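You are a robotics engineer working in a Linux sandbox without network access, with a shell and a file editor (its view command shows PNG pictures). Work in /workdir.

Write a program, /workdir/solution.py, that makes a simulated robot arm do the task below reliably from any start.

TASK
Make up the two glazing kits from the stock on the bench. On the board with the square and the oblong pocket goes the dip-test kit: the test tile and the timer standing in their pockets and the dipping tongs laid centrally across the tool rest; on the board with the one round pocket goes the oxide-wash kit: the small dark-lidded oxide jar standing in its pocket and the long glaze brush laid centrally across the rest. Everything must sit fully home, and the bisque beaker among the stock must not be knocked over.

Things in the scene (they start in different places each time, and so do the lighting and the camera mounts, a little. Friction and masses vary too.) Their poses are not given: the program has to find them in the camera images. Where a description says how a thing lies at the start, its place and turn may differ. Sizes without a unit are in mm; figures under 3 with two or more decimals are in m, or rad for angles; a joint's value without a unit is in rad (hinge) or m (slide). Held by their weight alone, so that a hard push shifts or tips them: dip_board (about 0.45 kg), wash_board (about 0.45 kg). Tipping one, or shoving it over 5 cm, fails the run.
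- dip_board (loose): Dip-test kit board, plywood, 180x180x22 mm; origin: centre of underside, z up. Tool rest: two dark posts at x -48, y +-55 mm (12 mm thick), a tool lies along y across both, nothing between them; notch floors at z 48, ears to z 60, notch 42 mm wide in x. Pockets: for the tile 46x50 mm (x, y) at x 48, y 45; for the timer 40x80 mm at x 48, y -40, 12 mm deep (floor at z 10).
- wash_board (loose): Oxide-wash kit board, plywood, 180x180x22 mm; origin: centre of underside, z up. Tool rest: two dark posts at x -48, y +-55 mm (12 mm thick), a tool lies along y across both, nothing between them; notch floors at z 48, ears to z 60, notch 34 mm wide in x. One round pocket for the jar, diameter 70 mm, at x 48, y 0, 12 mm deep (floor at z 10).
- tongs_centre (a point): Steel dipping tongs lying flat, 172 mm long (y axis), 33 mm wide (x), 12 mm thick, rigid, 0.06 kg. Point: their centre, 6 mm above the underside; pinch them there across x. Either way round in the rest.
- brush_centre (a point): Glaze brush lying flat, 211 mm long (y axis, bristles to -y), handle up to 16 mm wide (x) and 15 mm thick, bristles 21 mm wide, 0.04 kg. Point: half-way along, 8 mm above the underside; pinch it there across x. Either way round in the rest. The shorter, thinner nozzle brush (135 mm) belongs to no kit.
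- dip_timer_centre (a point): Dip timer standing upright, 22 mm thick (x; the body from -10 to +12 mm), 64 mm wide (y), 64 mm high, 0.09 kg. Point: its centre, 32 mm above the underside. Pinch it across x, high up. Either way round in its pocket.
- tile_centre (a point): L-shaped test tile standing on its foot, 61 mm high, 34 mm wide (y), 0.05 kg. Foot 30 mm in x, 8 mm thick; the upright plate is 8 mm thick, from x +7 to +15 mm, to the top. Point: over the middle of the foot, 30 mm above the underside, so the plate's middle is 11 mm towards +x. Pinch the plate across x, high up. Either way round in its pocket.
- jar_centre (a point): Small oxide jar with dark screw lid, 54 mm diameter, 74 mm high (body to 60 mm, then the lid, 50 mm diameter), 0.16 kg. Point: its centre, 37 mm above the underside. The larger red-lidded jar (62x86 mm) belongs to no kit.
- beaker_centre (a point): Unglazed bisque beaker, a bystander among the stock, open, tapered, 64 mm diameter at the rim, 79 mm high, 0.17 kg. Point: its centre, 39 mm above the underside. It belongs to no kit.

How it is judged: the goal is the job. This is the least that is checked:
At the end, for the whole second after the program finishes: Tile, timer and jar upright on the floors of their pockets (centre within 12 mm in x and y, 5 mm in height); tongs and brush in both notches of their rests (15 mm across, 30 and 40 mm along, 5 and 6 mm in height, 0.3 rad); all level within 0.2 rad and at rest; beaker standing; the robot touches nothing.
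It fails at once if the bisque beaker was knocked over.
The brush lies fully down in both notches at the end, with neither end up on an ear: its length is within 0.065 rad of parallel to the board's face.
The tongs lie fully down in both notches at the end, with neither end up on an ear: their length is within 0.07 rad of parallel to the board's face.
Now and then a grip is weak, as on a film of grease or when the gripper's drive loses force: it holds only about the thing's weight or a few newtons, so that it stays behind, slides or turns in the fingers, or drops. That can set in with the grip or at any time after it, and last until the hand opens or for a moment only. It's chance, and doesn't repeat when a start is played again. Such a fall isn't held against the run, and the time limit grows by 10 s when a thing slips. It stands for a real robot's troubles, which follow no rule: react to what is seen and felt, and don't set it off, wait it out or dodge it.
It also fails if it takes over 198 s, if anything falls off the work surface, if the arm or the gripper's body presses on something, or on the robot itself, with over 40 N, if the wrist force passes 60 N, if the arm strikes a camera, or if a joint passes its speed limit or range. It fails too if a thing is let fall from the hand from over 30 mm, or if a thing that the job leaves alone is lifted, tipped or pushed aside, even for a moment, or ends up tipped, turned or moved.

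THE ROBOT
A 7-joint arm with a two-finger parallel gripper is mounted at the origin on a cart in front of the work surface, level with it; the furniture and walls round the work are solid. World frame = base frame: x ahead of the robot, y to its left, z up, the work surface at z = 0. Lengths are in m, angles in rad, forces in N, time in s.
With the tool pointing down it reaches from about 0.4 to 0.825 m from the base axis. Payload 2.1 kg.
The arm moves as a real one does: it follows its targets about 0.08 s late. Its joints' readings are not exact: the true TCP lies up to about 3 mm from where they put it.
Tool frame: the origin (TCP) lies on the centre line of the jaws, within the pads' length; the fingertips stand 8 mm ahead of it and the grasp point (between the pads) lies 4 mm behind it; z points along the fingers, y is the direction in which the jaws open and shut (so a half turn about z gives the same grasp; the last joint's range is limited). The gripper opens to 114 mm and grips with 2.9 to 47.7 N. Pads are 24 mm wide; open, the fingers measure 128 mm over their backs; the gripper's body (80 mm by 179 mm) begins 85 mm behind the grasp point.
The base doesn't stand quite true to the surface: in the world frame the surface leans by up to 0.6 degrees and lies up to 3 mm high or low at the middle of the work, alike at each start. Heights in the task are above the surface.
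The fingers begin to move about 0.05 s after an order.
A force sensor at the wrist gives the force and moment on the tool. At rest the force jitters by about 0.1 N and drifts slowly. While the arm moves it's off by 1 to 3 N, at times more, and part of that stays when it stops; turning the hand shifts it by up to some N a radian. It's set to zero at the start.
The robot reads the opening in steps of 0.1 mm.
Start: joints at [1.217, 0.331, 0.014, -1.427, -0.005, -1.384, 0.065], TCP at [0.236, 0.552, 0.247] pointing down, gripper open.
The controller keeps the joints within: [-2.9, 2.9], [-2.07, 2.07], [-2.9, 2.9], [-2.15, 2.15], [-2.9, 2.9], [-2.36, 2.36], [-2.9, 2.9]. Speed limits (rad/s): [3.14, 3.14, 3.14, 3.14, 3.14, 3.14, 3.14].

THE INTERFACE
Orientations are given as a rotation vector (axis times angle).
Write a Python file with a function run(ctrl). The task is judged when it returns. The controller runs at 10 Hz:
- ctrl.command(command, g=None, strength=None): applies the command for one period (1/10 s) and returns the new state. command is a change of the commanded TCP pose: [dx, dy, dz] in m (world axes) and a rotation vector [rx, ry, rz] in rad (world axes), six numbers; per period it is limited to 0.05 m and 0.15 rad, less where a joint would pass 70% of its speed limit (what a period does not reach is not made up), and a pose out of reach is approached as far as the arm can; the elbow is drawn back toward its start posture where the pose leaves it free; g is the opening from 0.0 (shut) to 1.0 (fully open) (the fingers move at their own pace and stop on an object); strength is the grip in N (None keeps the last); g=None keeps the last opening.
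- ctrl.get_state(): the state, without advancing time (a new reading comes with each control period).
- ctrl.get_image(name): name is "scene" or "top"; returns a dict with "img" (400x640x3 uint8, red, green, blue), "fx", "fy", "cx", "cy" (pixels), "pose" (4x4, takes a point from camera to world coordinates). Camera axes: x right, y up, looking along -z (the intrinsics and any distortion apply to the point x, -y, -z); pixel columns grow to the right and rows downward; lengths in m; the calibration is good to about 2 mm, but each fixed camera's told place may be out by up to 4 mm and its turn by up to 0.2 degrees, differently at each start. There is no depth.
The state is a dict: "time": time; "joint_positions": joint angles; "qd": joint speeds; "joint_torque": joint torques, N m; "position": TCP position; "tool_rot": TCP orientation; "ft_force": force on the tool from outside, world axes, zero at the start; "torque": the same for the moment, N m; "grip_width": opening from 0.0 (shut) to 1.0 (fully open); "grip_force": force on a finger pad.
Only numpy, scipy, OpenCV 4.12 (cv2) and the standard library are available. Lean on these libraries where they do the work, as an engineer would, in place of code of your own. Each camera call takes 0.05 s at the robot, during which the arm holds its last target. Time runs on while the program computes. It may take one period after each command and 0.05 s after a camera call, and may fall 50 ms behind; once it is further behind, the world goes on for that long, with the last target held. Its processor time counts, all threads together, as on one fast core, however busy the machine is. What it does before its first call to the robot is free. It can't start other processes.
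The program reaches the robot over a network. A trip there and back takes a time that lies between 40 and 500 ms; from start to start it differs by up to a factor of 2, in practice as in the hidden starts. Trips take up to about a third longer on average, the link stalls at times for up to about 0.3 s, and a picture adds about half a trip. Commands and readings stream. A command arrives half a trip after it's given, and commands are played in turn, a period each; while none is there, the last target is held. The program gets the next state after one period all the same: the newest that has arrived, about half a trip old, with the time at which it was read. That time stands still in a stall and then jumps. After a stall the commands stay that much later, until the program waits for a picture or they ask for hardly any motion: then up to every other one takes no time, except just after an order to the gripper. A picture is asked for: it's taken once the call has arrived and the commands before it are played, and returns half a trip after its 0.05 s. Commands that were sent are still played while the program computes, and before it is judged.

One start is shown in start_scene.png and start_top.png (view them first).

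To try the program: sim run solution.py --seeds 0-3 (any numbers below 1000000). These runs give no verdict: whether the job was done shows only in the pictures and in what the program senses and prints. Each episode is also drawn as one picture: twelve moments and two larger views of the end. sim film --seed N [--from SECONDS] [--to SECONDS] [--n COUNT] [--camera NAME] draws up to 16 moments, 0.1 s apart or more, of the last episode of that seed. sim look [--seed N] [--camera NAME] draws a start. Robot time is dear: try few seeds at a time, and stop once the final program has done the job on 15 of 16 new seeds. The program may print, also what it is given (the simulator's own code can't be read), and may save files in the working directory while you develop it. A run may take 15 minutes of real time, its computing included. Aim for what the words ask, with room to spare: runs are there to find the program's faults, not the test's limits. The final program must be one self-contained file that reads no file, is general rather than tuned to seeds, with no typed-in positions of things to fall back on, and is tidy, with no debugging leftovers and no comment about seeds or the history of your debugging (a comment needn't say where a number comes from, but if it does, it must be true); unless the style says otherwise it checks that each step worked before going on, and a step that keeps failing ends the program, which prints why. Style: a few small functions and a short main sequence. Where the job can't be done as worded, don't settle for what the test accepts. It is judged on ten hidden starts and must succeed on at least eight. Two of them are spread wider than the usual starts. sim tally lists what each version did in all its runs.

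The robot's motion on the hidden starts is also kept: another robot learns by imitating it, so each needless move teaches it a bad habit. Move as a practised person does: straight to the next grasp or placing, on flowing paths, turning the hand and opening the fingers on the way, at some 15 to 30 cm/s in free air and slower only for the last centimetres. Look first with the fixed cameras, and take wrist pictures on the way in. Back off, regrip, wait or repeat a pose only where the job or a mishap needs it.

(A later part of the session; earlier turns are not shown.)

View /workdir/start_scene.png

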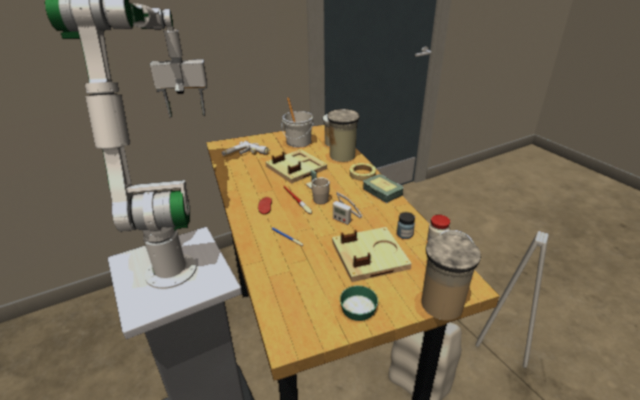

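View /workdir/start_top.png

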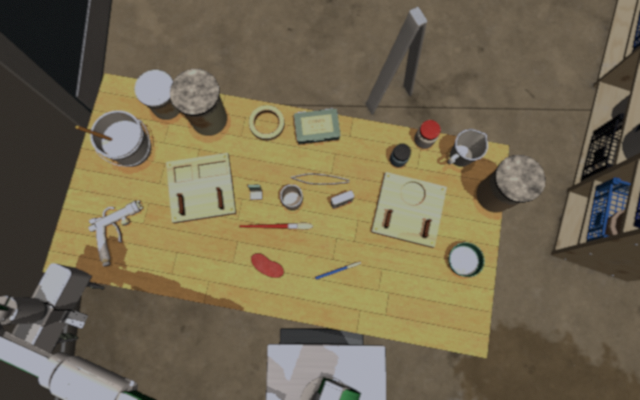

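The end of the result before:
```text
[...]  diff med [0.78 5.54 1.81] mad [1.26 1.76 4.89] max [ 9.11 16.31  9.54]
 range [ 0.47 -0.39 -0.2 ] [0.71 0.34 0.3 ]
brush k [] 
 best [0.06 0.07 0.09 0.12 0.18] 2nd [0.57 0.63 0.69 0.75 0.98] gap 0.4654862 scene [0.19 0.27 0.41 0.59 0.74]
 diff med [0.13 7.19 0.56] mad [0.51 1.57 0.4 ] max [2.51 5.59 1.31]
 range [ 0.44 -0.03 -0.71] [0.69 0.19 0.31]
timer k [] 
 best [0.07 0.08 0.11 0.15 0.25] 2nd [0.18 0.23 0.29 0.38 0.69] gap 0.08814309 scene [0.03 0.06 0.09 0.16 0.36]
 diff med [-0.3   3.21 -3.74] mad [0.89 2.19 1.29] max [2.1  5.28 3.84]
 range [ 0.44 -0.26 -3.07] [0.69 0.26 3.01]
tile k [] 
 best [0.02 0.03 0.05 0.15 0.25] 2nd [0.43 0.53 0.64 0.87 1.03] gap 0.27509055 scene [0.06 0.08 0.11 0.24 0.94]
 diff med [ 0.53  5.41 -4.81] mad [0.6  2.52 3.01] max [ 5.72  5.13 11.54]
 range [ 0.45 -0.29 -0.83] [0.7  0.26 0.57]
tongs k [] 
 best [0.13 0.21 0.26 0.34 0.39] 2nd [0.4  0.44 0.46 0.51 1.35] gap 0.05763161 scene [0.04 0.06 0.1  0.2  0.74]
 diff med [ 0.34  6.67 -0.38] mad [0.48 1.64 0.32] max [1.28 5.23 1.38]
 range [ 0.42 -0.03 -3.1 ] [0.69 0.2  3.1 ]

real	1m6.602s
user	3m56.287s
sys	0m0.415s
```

```bash
cd /workdir; cat > dev/t2.py <<'E'
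import sys,pickle,time;sys.path.insert(0,'dev')
from vis import *
D=pickle.load(open('dev/set.pkl','rb'));O=pickle.load(open('dev/t1.pkl','rb'))
rgb=lambda f:((f@np.linalg.inv(OPPONENT).T+1)*(180,138,88)).clip(0,255).astype('u1')[...,::-1]
cols=[]
for n,z in dict(dip_board=48,wash_board=48,brush=0,tongs=3,timer=32,tile=31,jar=37,beaker=40).items():
    X,Y=np.meshgrid(np.arange(100,-100,-.5) if 'board' in n else np.arange(45,-45,-.5),np.arange(120,-120,-.5),indexing='ij');G=np.stack([X,Y,0*X+z],-1)*MM
    row=[]
    for cam,key in(('top','p'),('scene','ps')):
      A=B=0
      for s in O:
        v=View(D[s][cam]);p=O[s][0][n][key]
        if n in('timer',) and p[0,0]<0:p=p@frame((2*MM,0,0),np.pi*UP)
        u=v.project(apply(p,G)).astype('f4');A=A+cv2.remap(v.image,u,None,cv2.INTER_CUBIC)
        P=Patch(v,n,p,{});l,pal=P.draw(p);B=B+cv2.remap(soften(pal[l]),(u-P.corner).astype('f4'),None,cv2.INTER_CUBIC)
      row+=[rgb(A/len(O)),rgb(B/len(O))]
    cols.append(np.hstack(row))
cv2.imwrite('v.png',np.vstack(cols))
print([s for s in O if O[s][0]['tongs']['p'][0,0]<0])
rows=[]
for s in (0,2,24,25,45):
    r=[]
    for n in('timer','tile','beaker'):
      for cam,key in(('top','p'),('scene','ps')):
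        v=View(D[s][cam]);p=O[s][0][n][key];P=Patch(v,n,p,{});l,pal=P.draw(p)
        r+=[cv2.resize(rgb(x),(160,180),interpolation=cv2.INTER_NEAREST) for x in(P.seen,soften(pal[l]))]
    rows.append(np.hstack(r))
cv2.imwrite('v2.png',np.vstack(rows))
E
python dev/t2.py
```

View /workdir/v.png

View /workdir/v2.png

```text
[0, 1, 2, 3, 10, 11, 12, 15, 16, 19, 22, 25, 29, 35, 38, 42, 45, 50, 53, 56, 57, 59]
```

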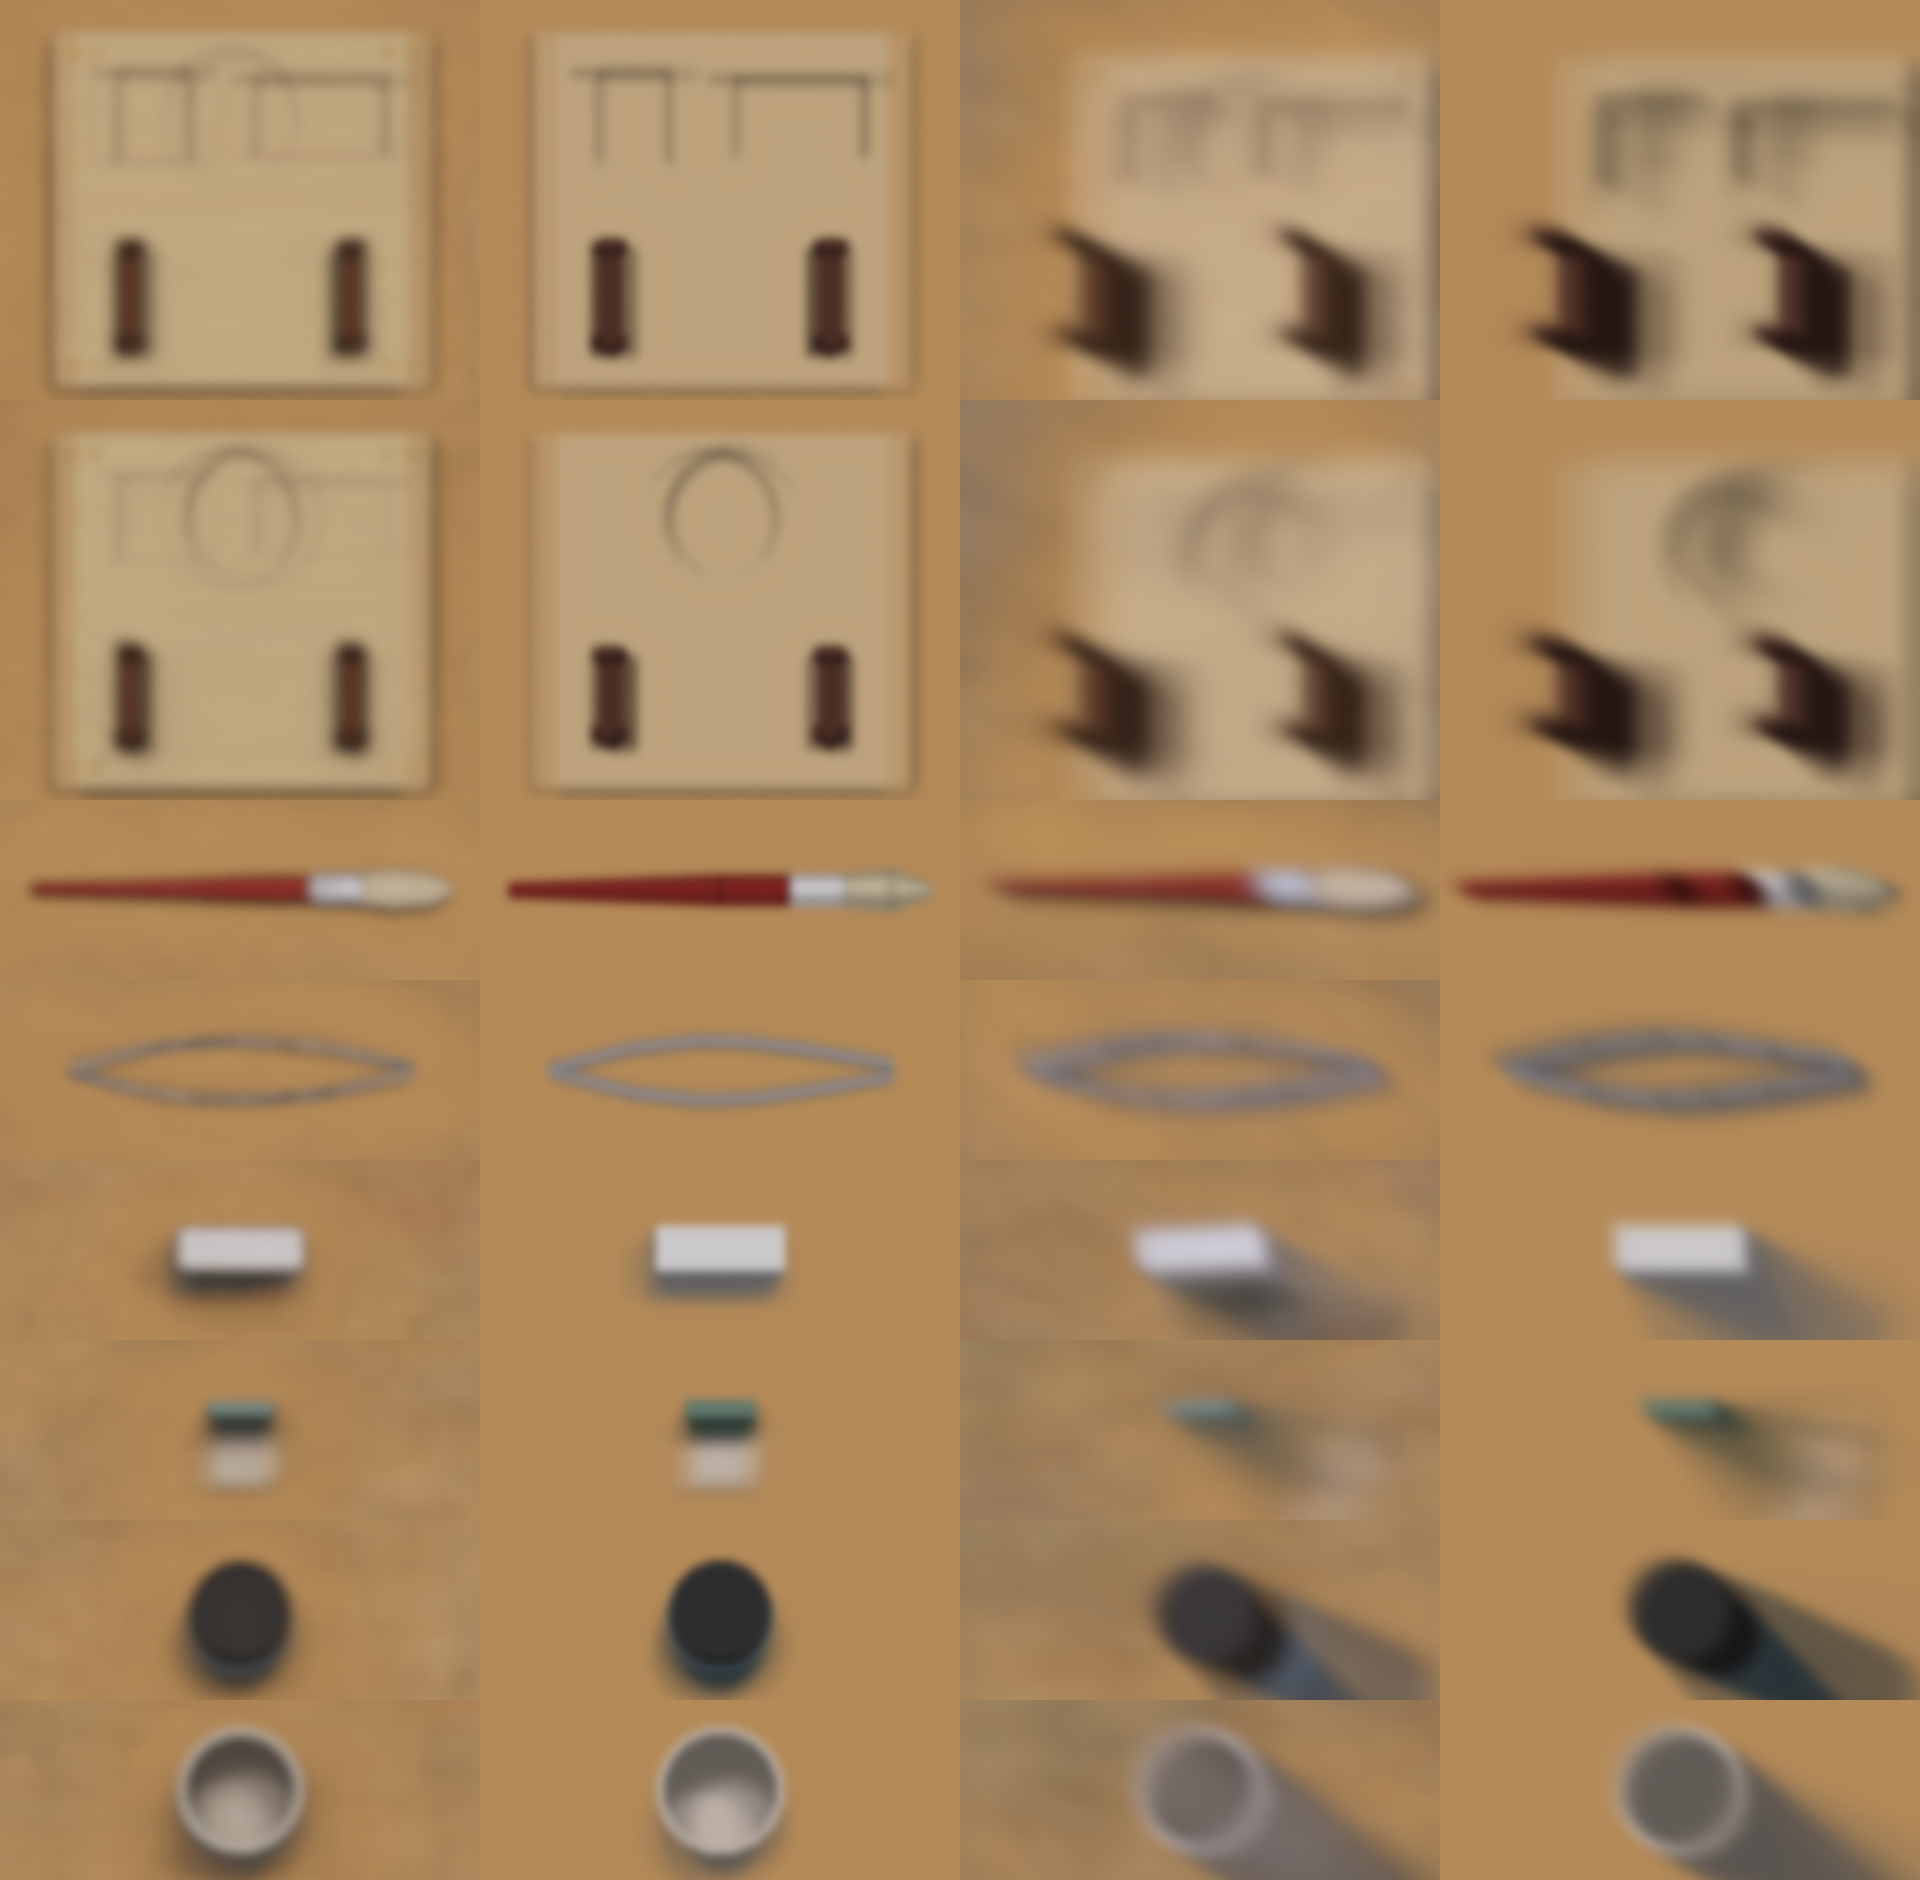

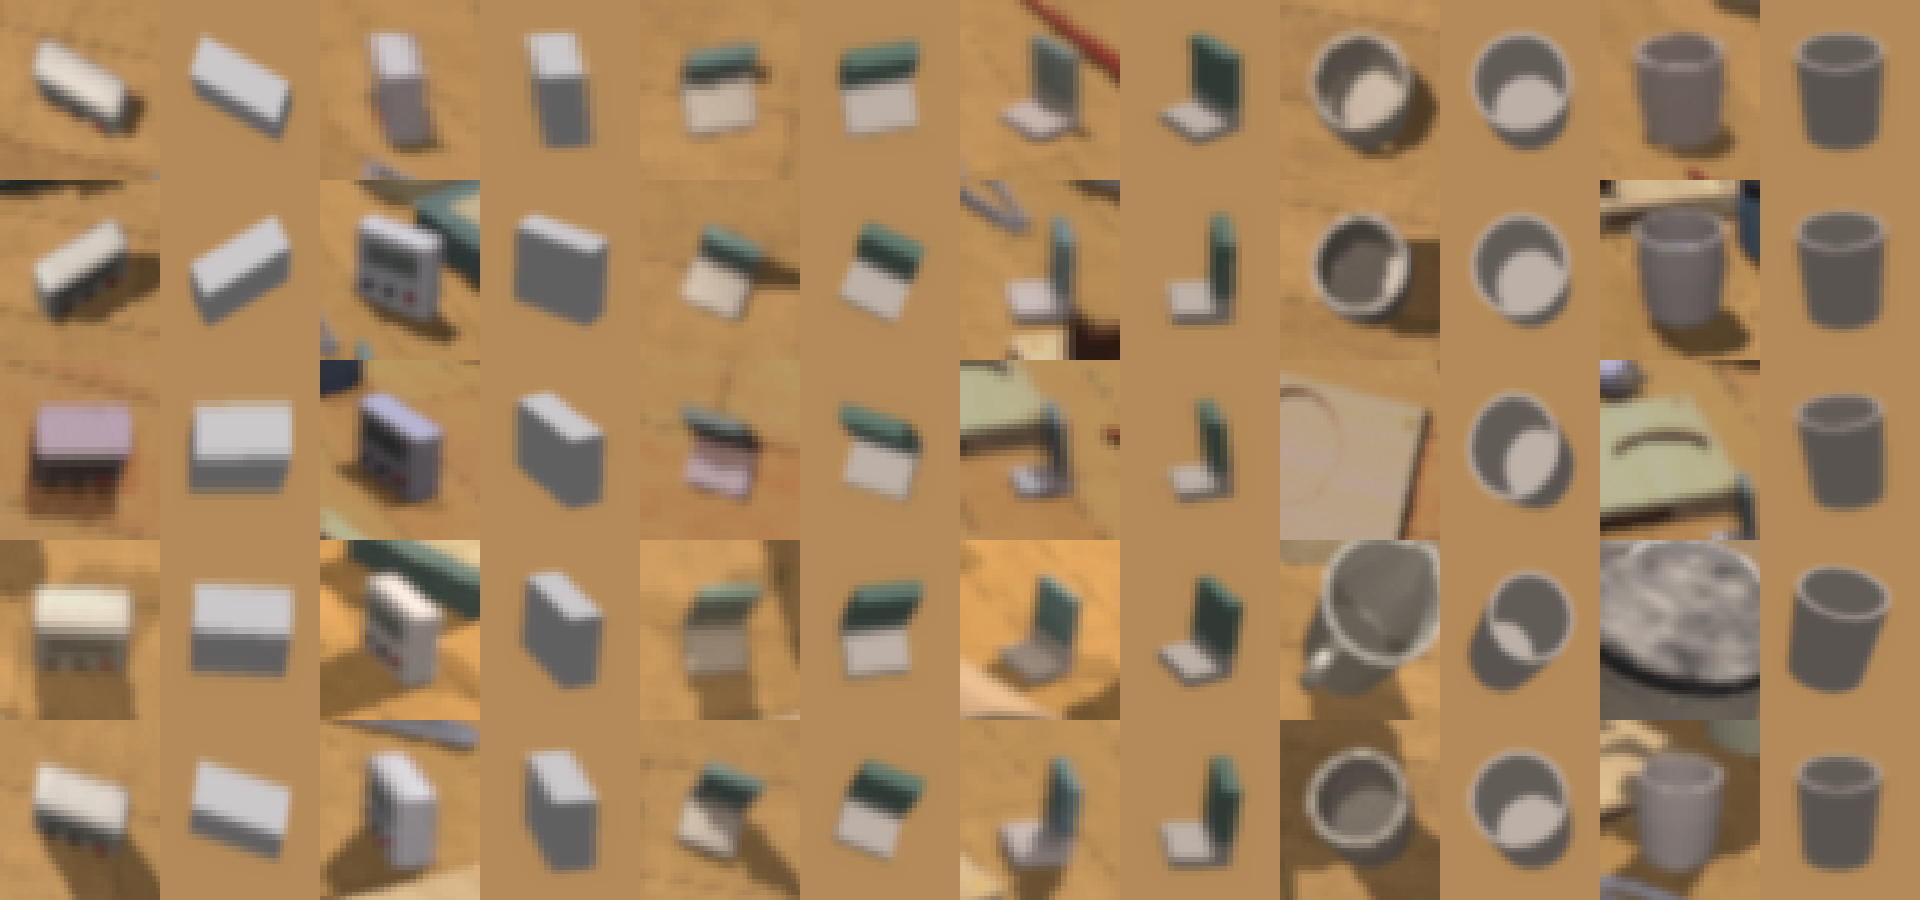

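```bash
cd /workdir; cat > dev/probe.py <<'E'
import numpy as np,pickle
from scipy.spatial.transform import Rotation as R
def run(ctrl):
    s=ctrl.get_state();p=s['position'].copy();r=R.from_rotvec(s['tool_rot']);L=[];I=[]
    def cmd(q,rr,g=None):
        nonlocal p,r,s
        s=ctrl.command(np.r_[q-p,(rr*r.inv()).as_rotvec()],g,20);p,r=q.copy(),rr;L.append((p,r.as_rotvec(),g,s))
    def go(q,rr,v=.25,g=None):
        a,r0=p.copy(),r;d=(rr*r0.inv()).as_rotvec();q=np.array(q)
        n=int(max(np.linalg.norm(q-a)/v,np.linalg.norm(d)/1.)*15)+2
        for i in range(1,n+1):
            t=i/n;t=t*t*(3-2*t);cmd(a+(q-a)*t,R.from_rotvec(d*t)*r0,g)
    down=R.from_matrix([[0,1,0],[1,0,0],[0,0,-1]])
    go((.42,.42,.22),down)
    for x,y in[(.68,.30),(.44,.17),(.70,.03),(.72,-.17),(.40,-.27)]:
        go((x,y,.12),down,g=.1);go((x,y,.022),down)
        for _ in range(6):cmd(p,r)
        print('err',np.round((s['position']-p)*1000,1),np.round((R.from_rotvec(s['tool_rot'])*r.inv()).as_rotvec(),4),s['joint_positions'].round(2))
        f0=s['ft_force'][2];H=[]
        while s['ft_force'][2]-f0<4 and p[2]>-.01:cmd(p-(0,0,.0007),r);H.append((round(p[2]*1000,1),round(s['position'][2]*1000,2),round(s['ft_force'][2]-f0,1)))
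        for _ in range(3):cmd(p,r);H.append((round(p[2]*1000,1),round(s['position'][2]*1000,2),round(s['ft_force'][2]-f0,1)))
        print(x,y,np.array(H[-8:]).tolist())
        I.append((s,ctrl.get_image('top'),ctrl.get_image('scene')))
        go((x,y,.12),down)
    pickle.dump((L,I),open('/workdir/dev/probe.pkl','wb'))
E
sim run dev/probe.py --seeds 0; python -c "
import pickle,numpy as np,cv2
L,I=pickle.load(open('dev/probe.pkl','rb'));np.set_printoptions(precision=2,suppress=True,linewidth=170)
for i,(p,r,g,s) in enumerate(L[:62]):print(i,s['time'],p*1000,s['position']*1000,g,round(s['grip_width']*114,1),s['ft_force'],s['torque'])
cv2.imwrite('v.png',np.vstack([np.hstack([I[k][j]['img'] for k in (0,2,4)]) for j in(1,2)])[...,::-1])
"
```

View /workdir/v.png

```text
seed 0: stopped at 4.13 s: the arm or the gripper's body pressed on something with over 40 N (gripper body/arm wrist3 on tub_back_c0) (4.13 s)
  peaks (forces smoothed over 0.04 s; joint_speed as a share of its limit): {'wrist_N': 41.71, 'joint_speed': 0.26}
seed 0 drawn, picture: /workdir/pics/film_5_0.png
1 run
Traceback (most recent call last):
  File "<string>", line 3, in <module>
    L,I=pickle.load(open('dev/probe.pkl','rb'));np.set_printoptions(precision=2,suppress=True,linewidth=170)
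                    ~~~~^^^^^^^^^^^^^^^^^^^^^^
FileNotFoundError: [Errno 2] No such file or directory: 'dev/probe.pkl'
```

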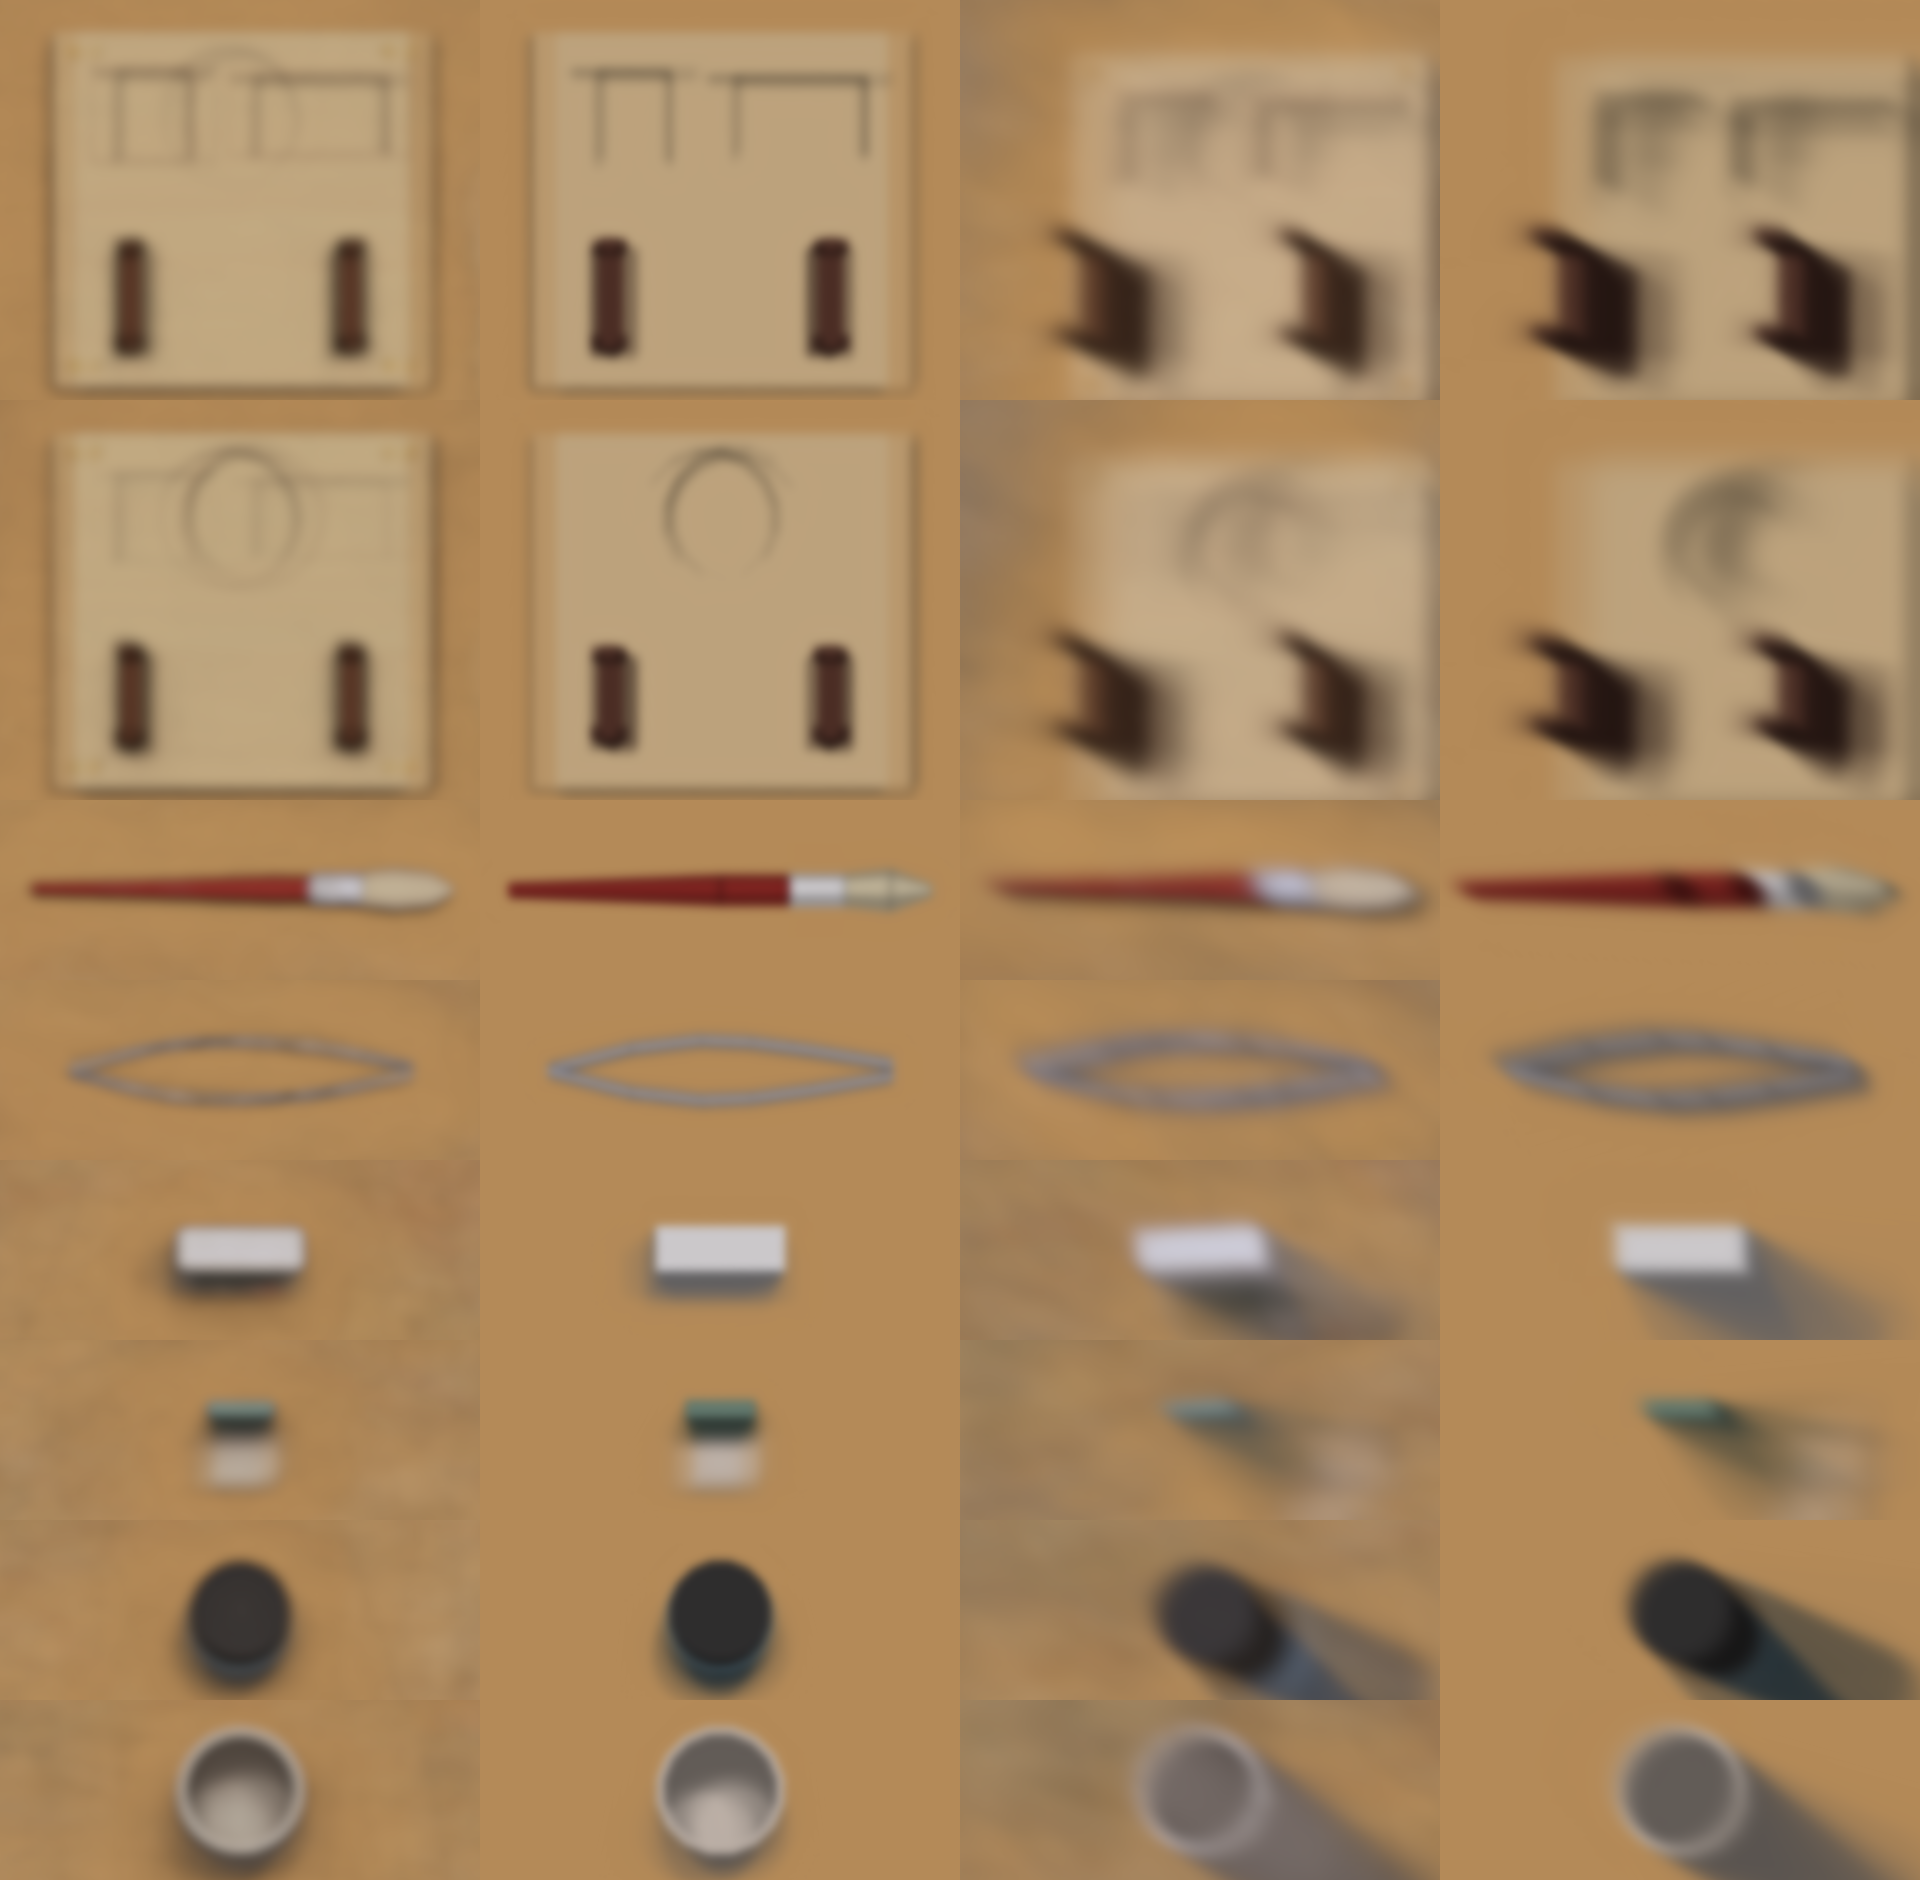

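View /workdir/pics/film_5_0.png

```bash
cd /workdir; python -c "
import sys,pickle;sys.path.insert(0,'dev')
from vis import *
D=pickle.load(open('dev/set.pkl','rb'));O=pickle.load(open('dev/t1.pkl','rb'))
for s in O:
  for n in('dip_board','wash_board'):
    p=O[s][0][n]['p']
    if p[0,3]>.585:print(s,n,p[:2,3].round(3),np.arctan2(p[1,0],p[0,0]).round(2))
a=cv2.resize(D[0]['top']['img'][50:290,60:570],None,fx=3,fy=3,interpolation=2)
b=cv2.resize(D[0]['scene']['img'][0:340,30:540],None,fx=3,fy=3,interpolation=2)
cv2.imwrite('v.png',np.vstack([a,b])[...,::-1])
"
```

View /workdir/v.png

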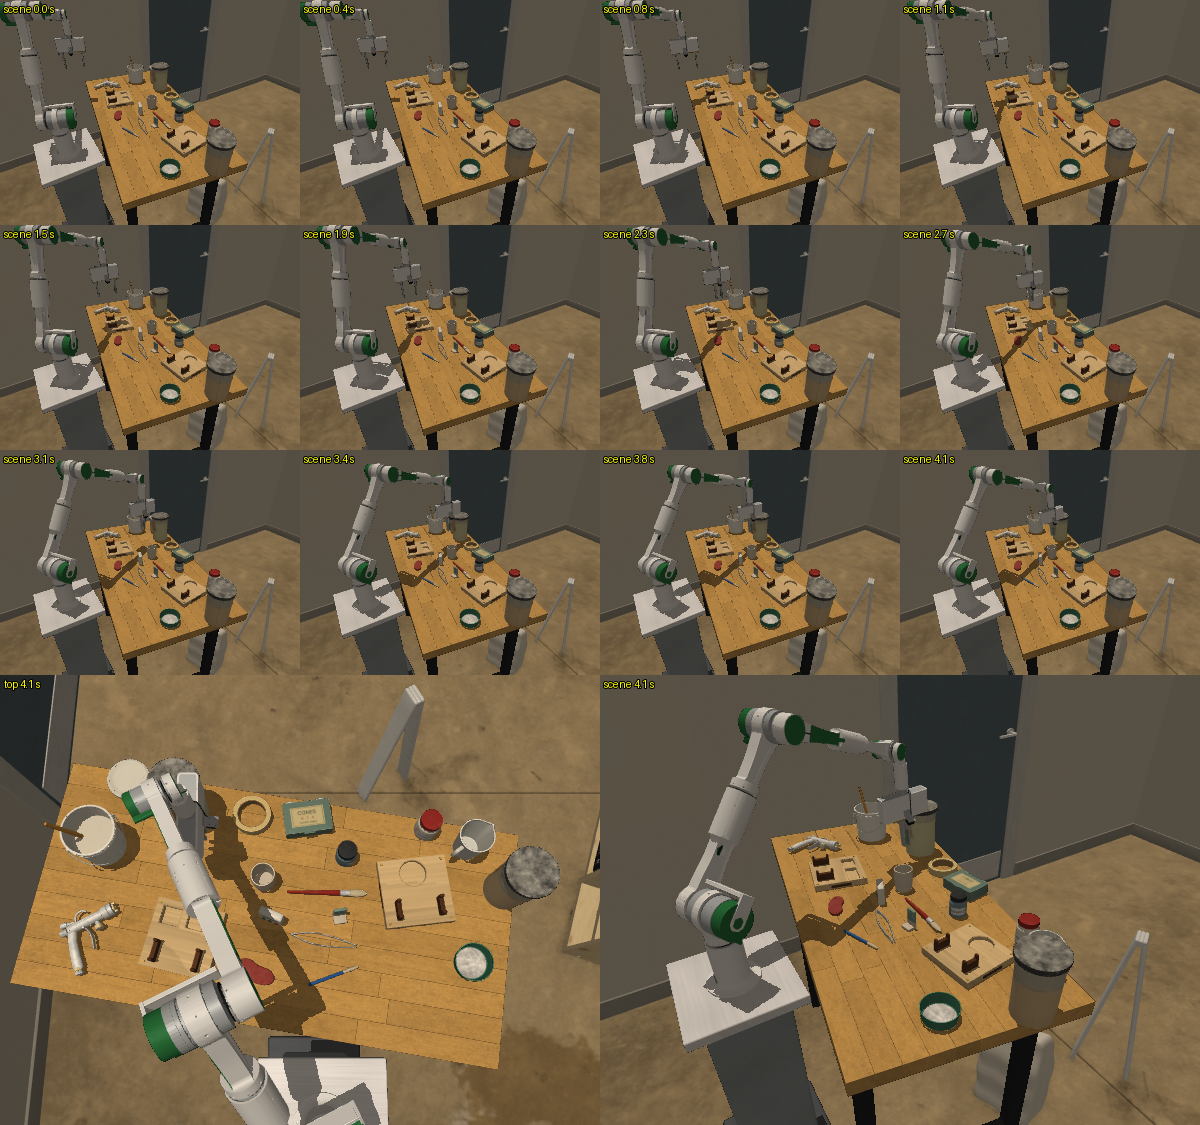

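```text
10 dip_board [0.61  0.384] -0.18
11 wash_board [0.607 0.245] -0.24
20 wash_board [0.601 0.372] 0.23
25 wash_board [0.609 0.362] -0.07
30 dip_board [0.617 0.333] 0.04
31 wash_board [0.586 0.321] -0.16
34 wash_board [0.611 0.362] 0.08
35 wash_board [0.587 0.34 ] 0.2
36 wash_board [0.608 0.385] -0.05
40 wash_board [0.609 0.38 ] -0.08
45 wash_board [0.605 0.354] 0.16
47 dip_board [0.595 0.362] -0.2
50 dip_board [0.596 0.339] 0.24
51 wash_board [0.604 0.238] 0.12
```

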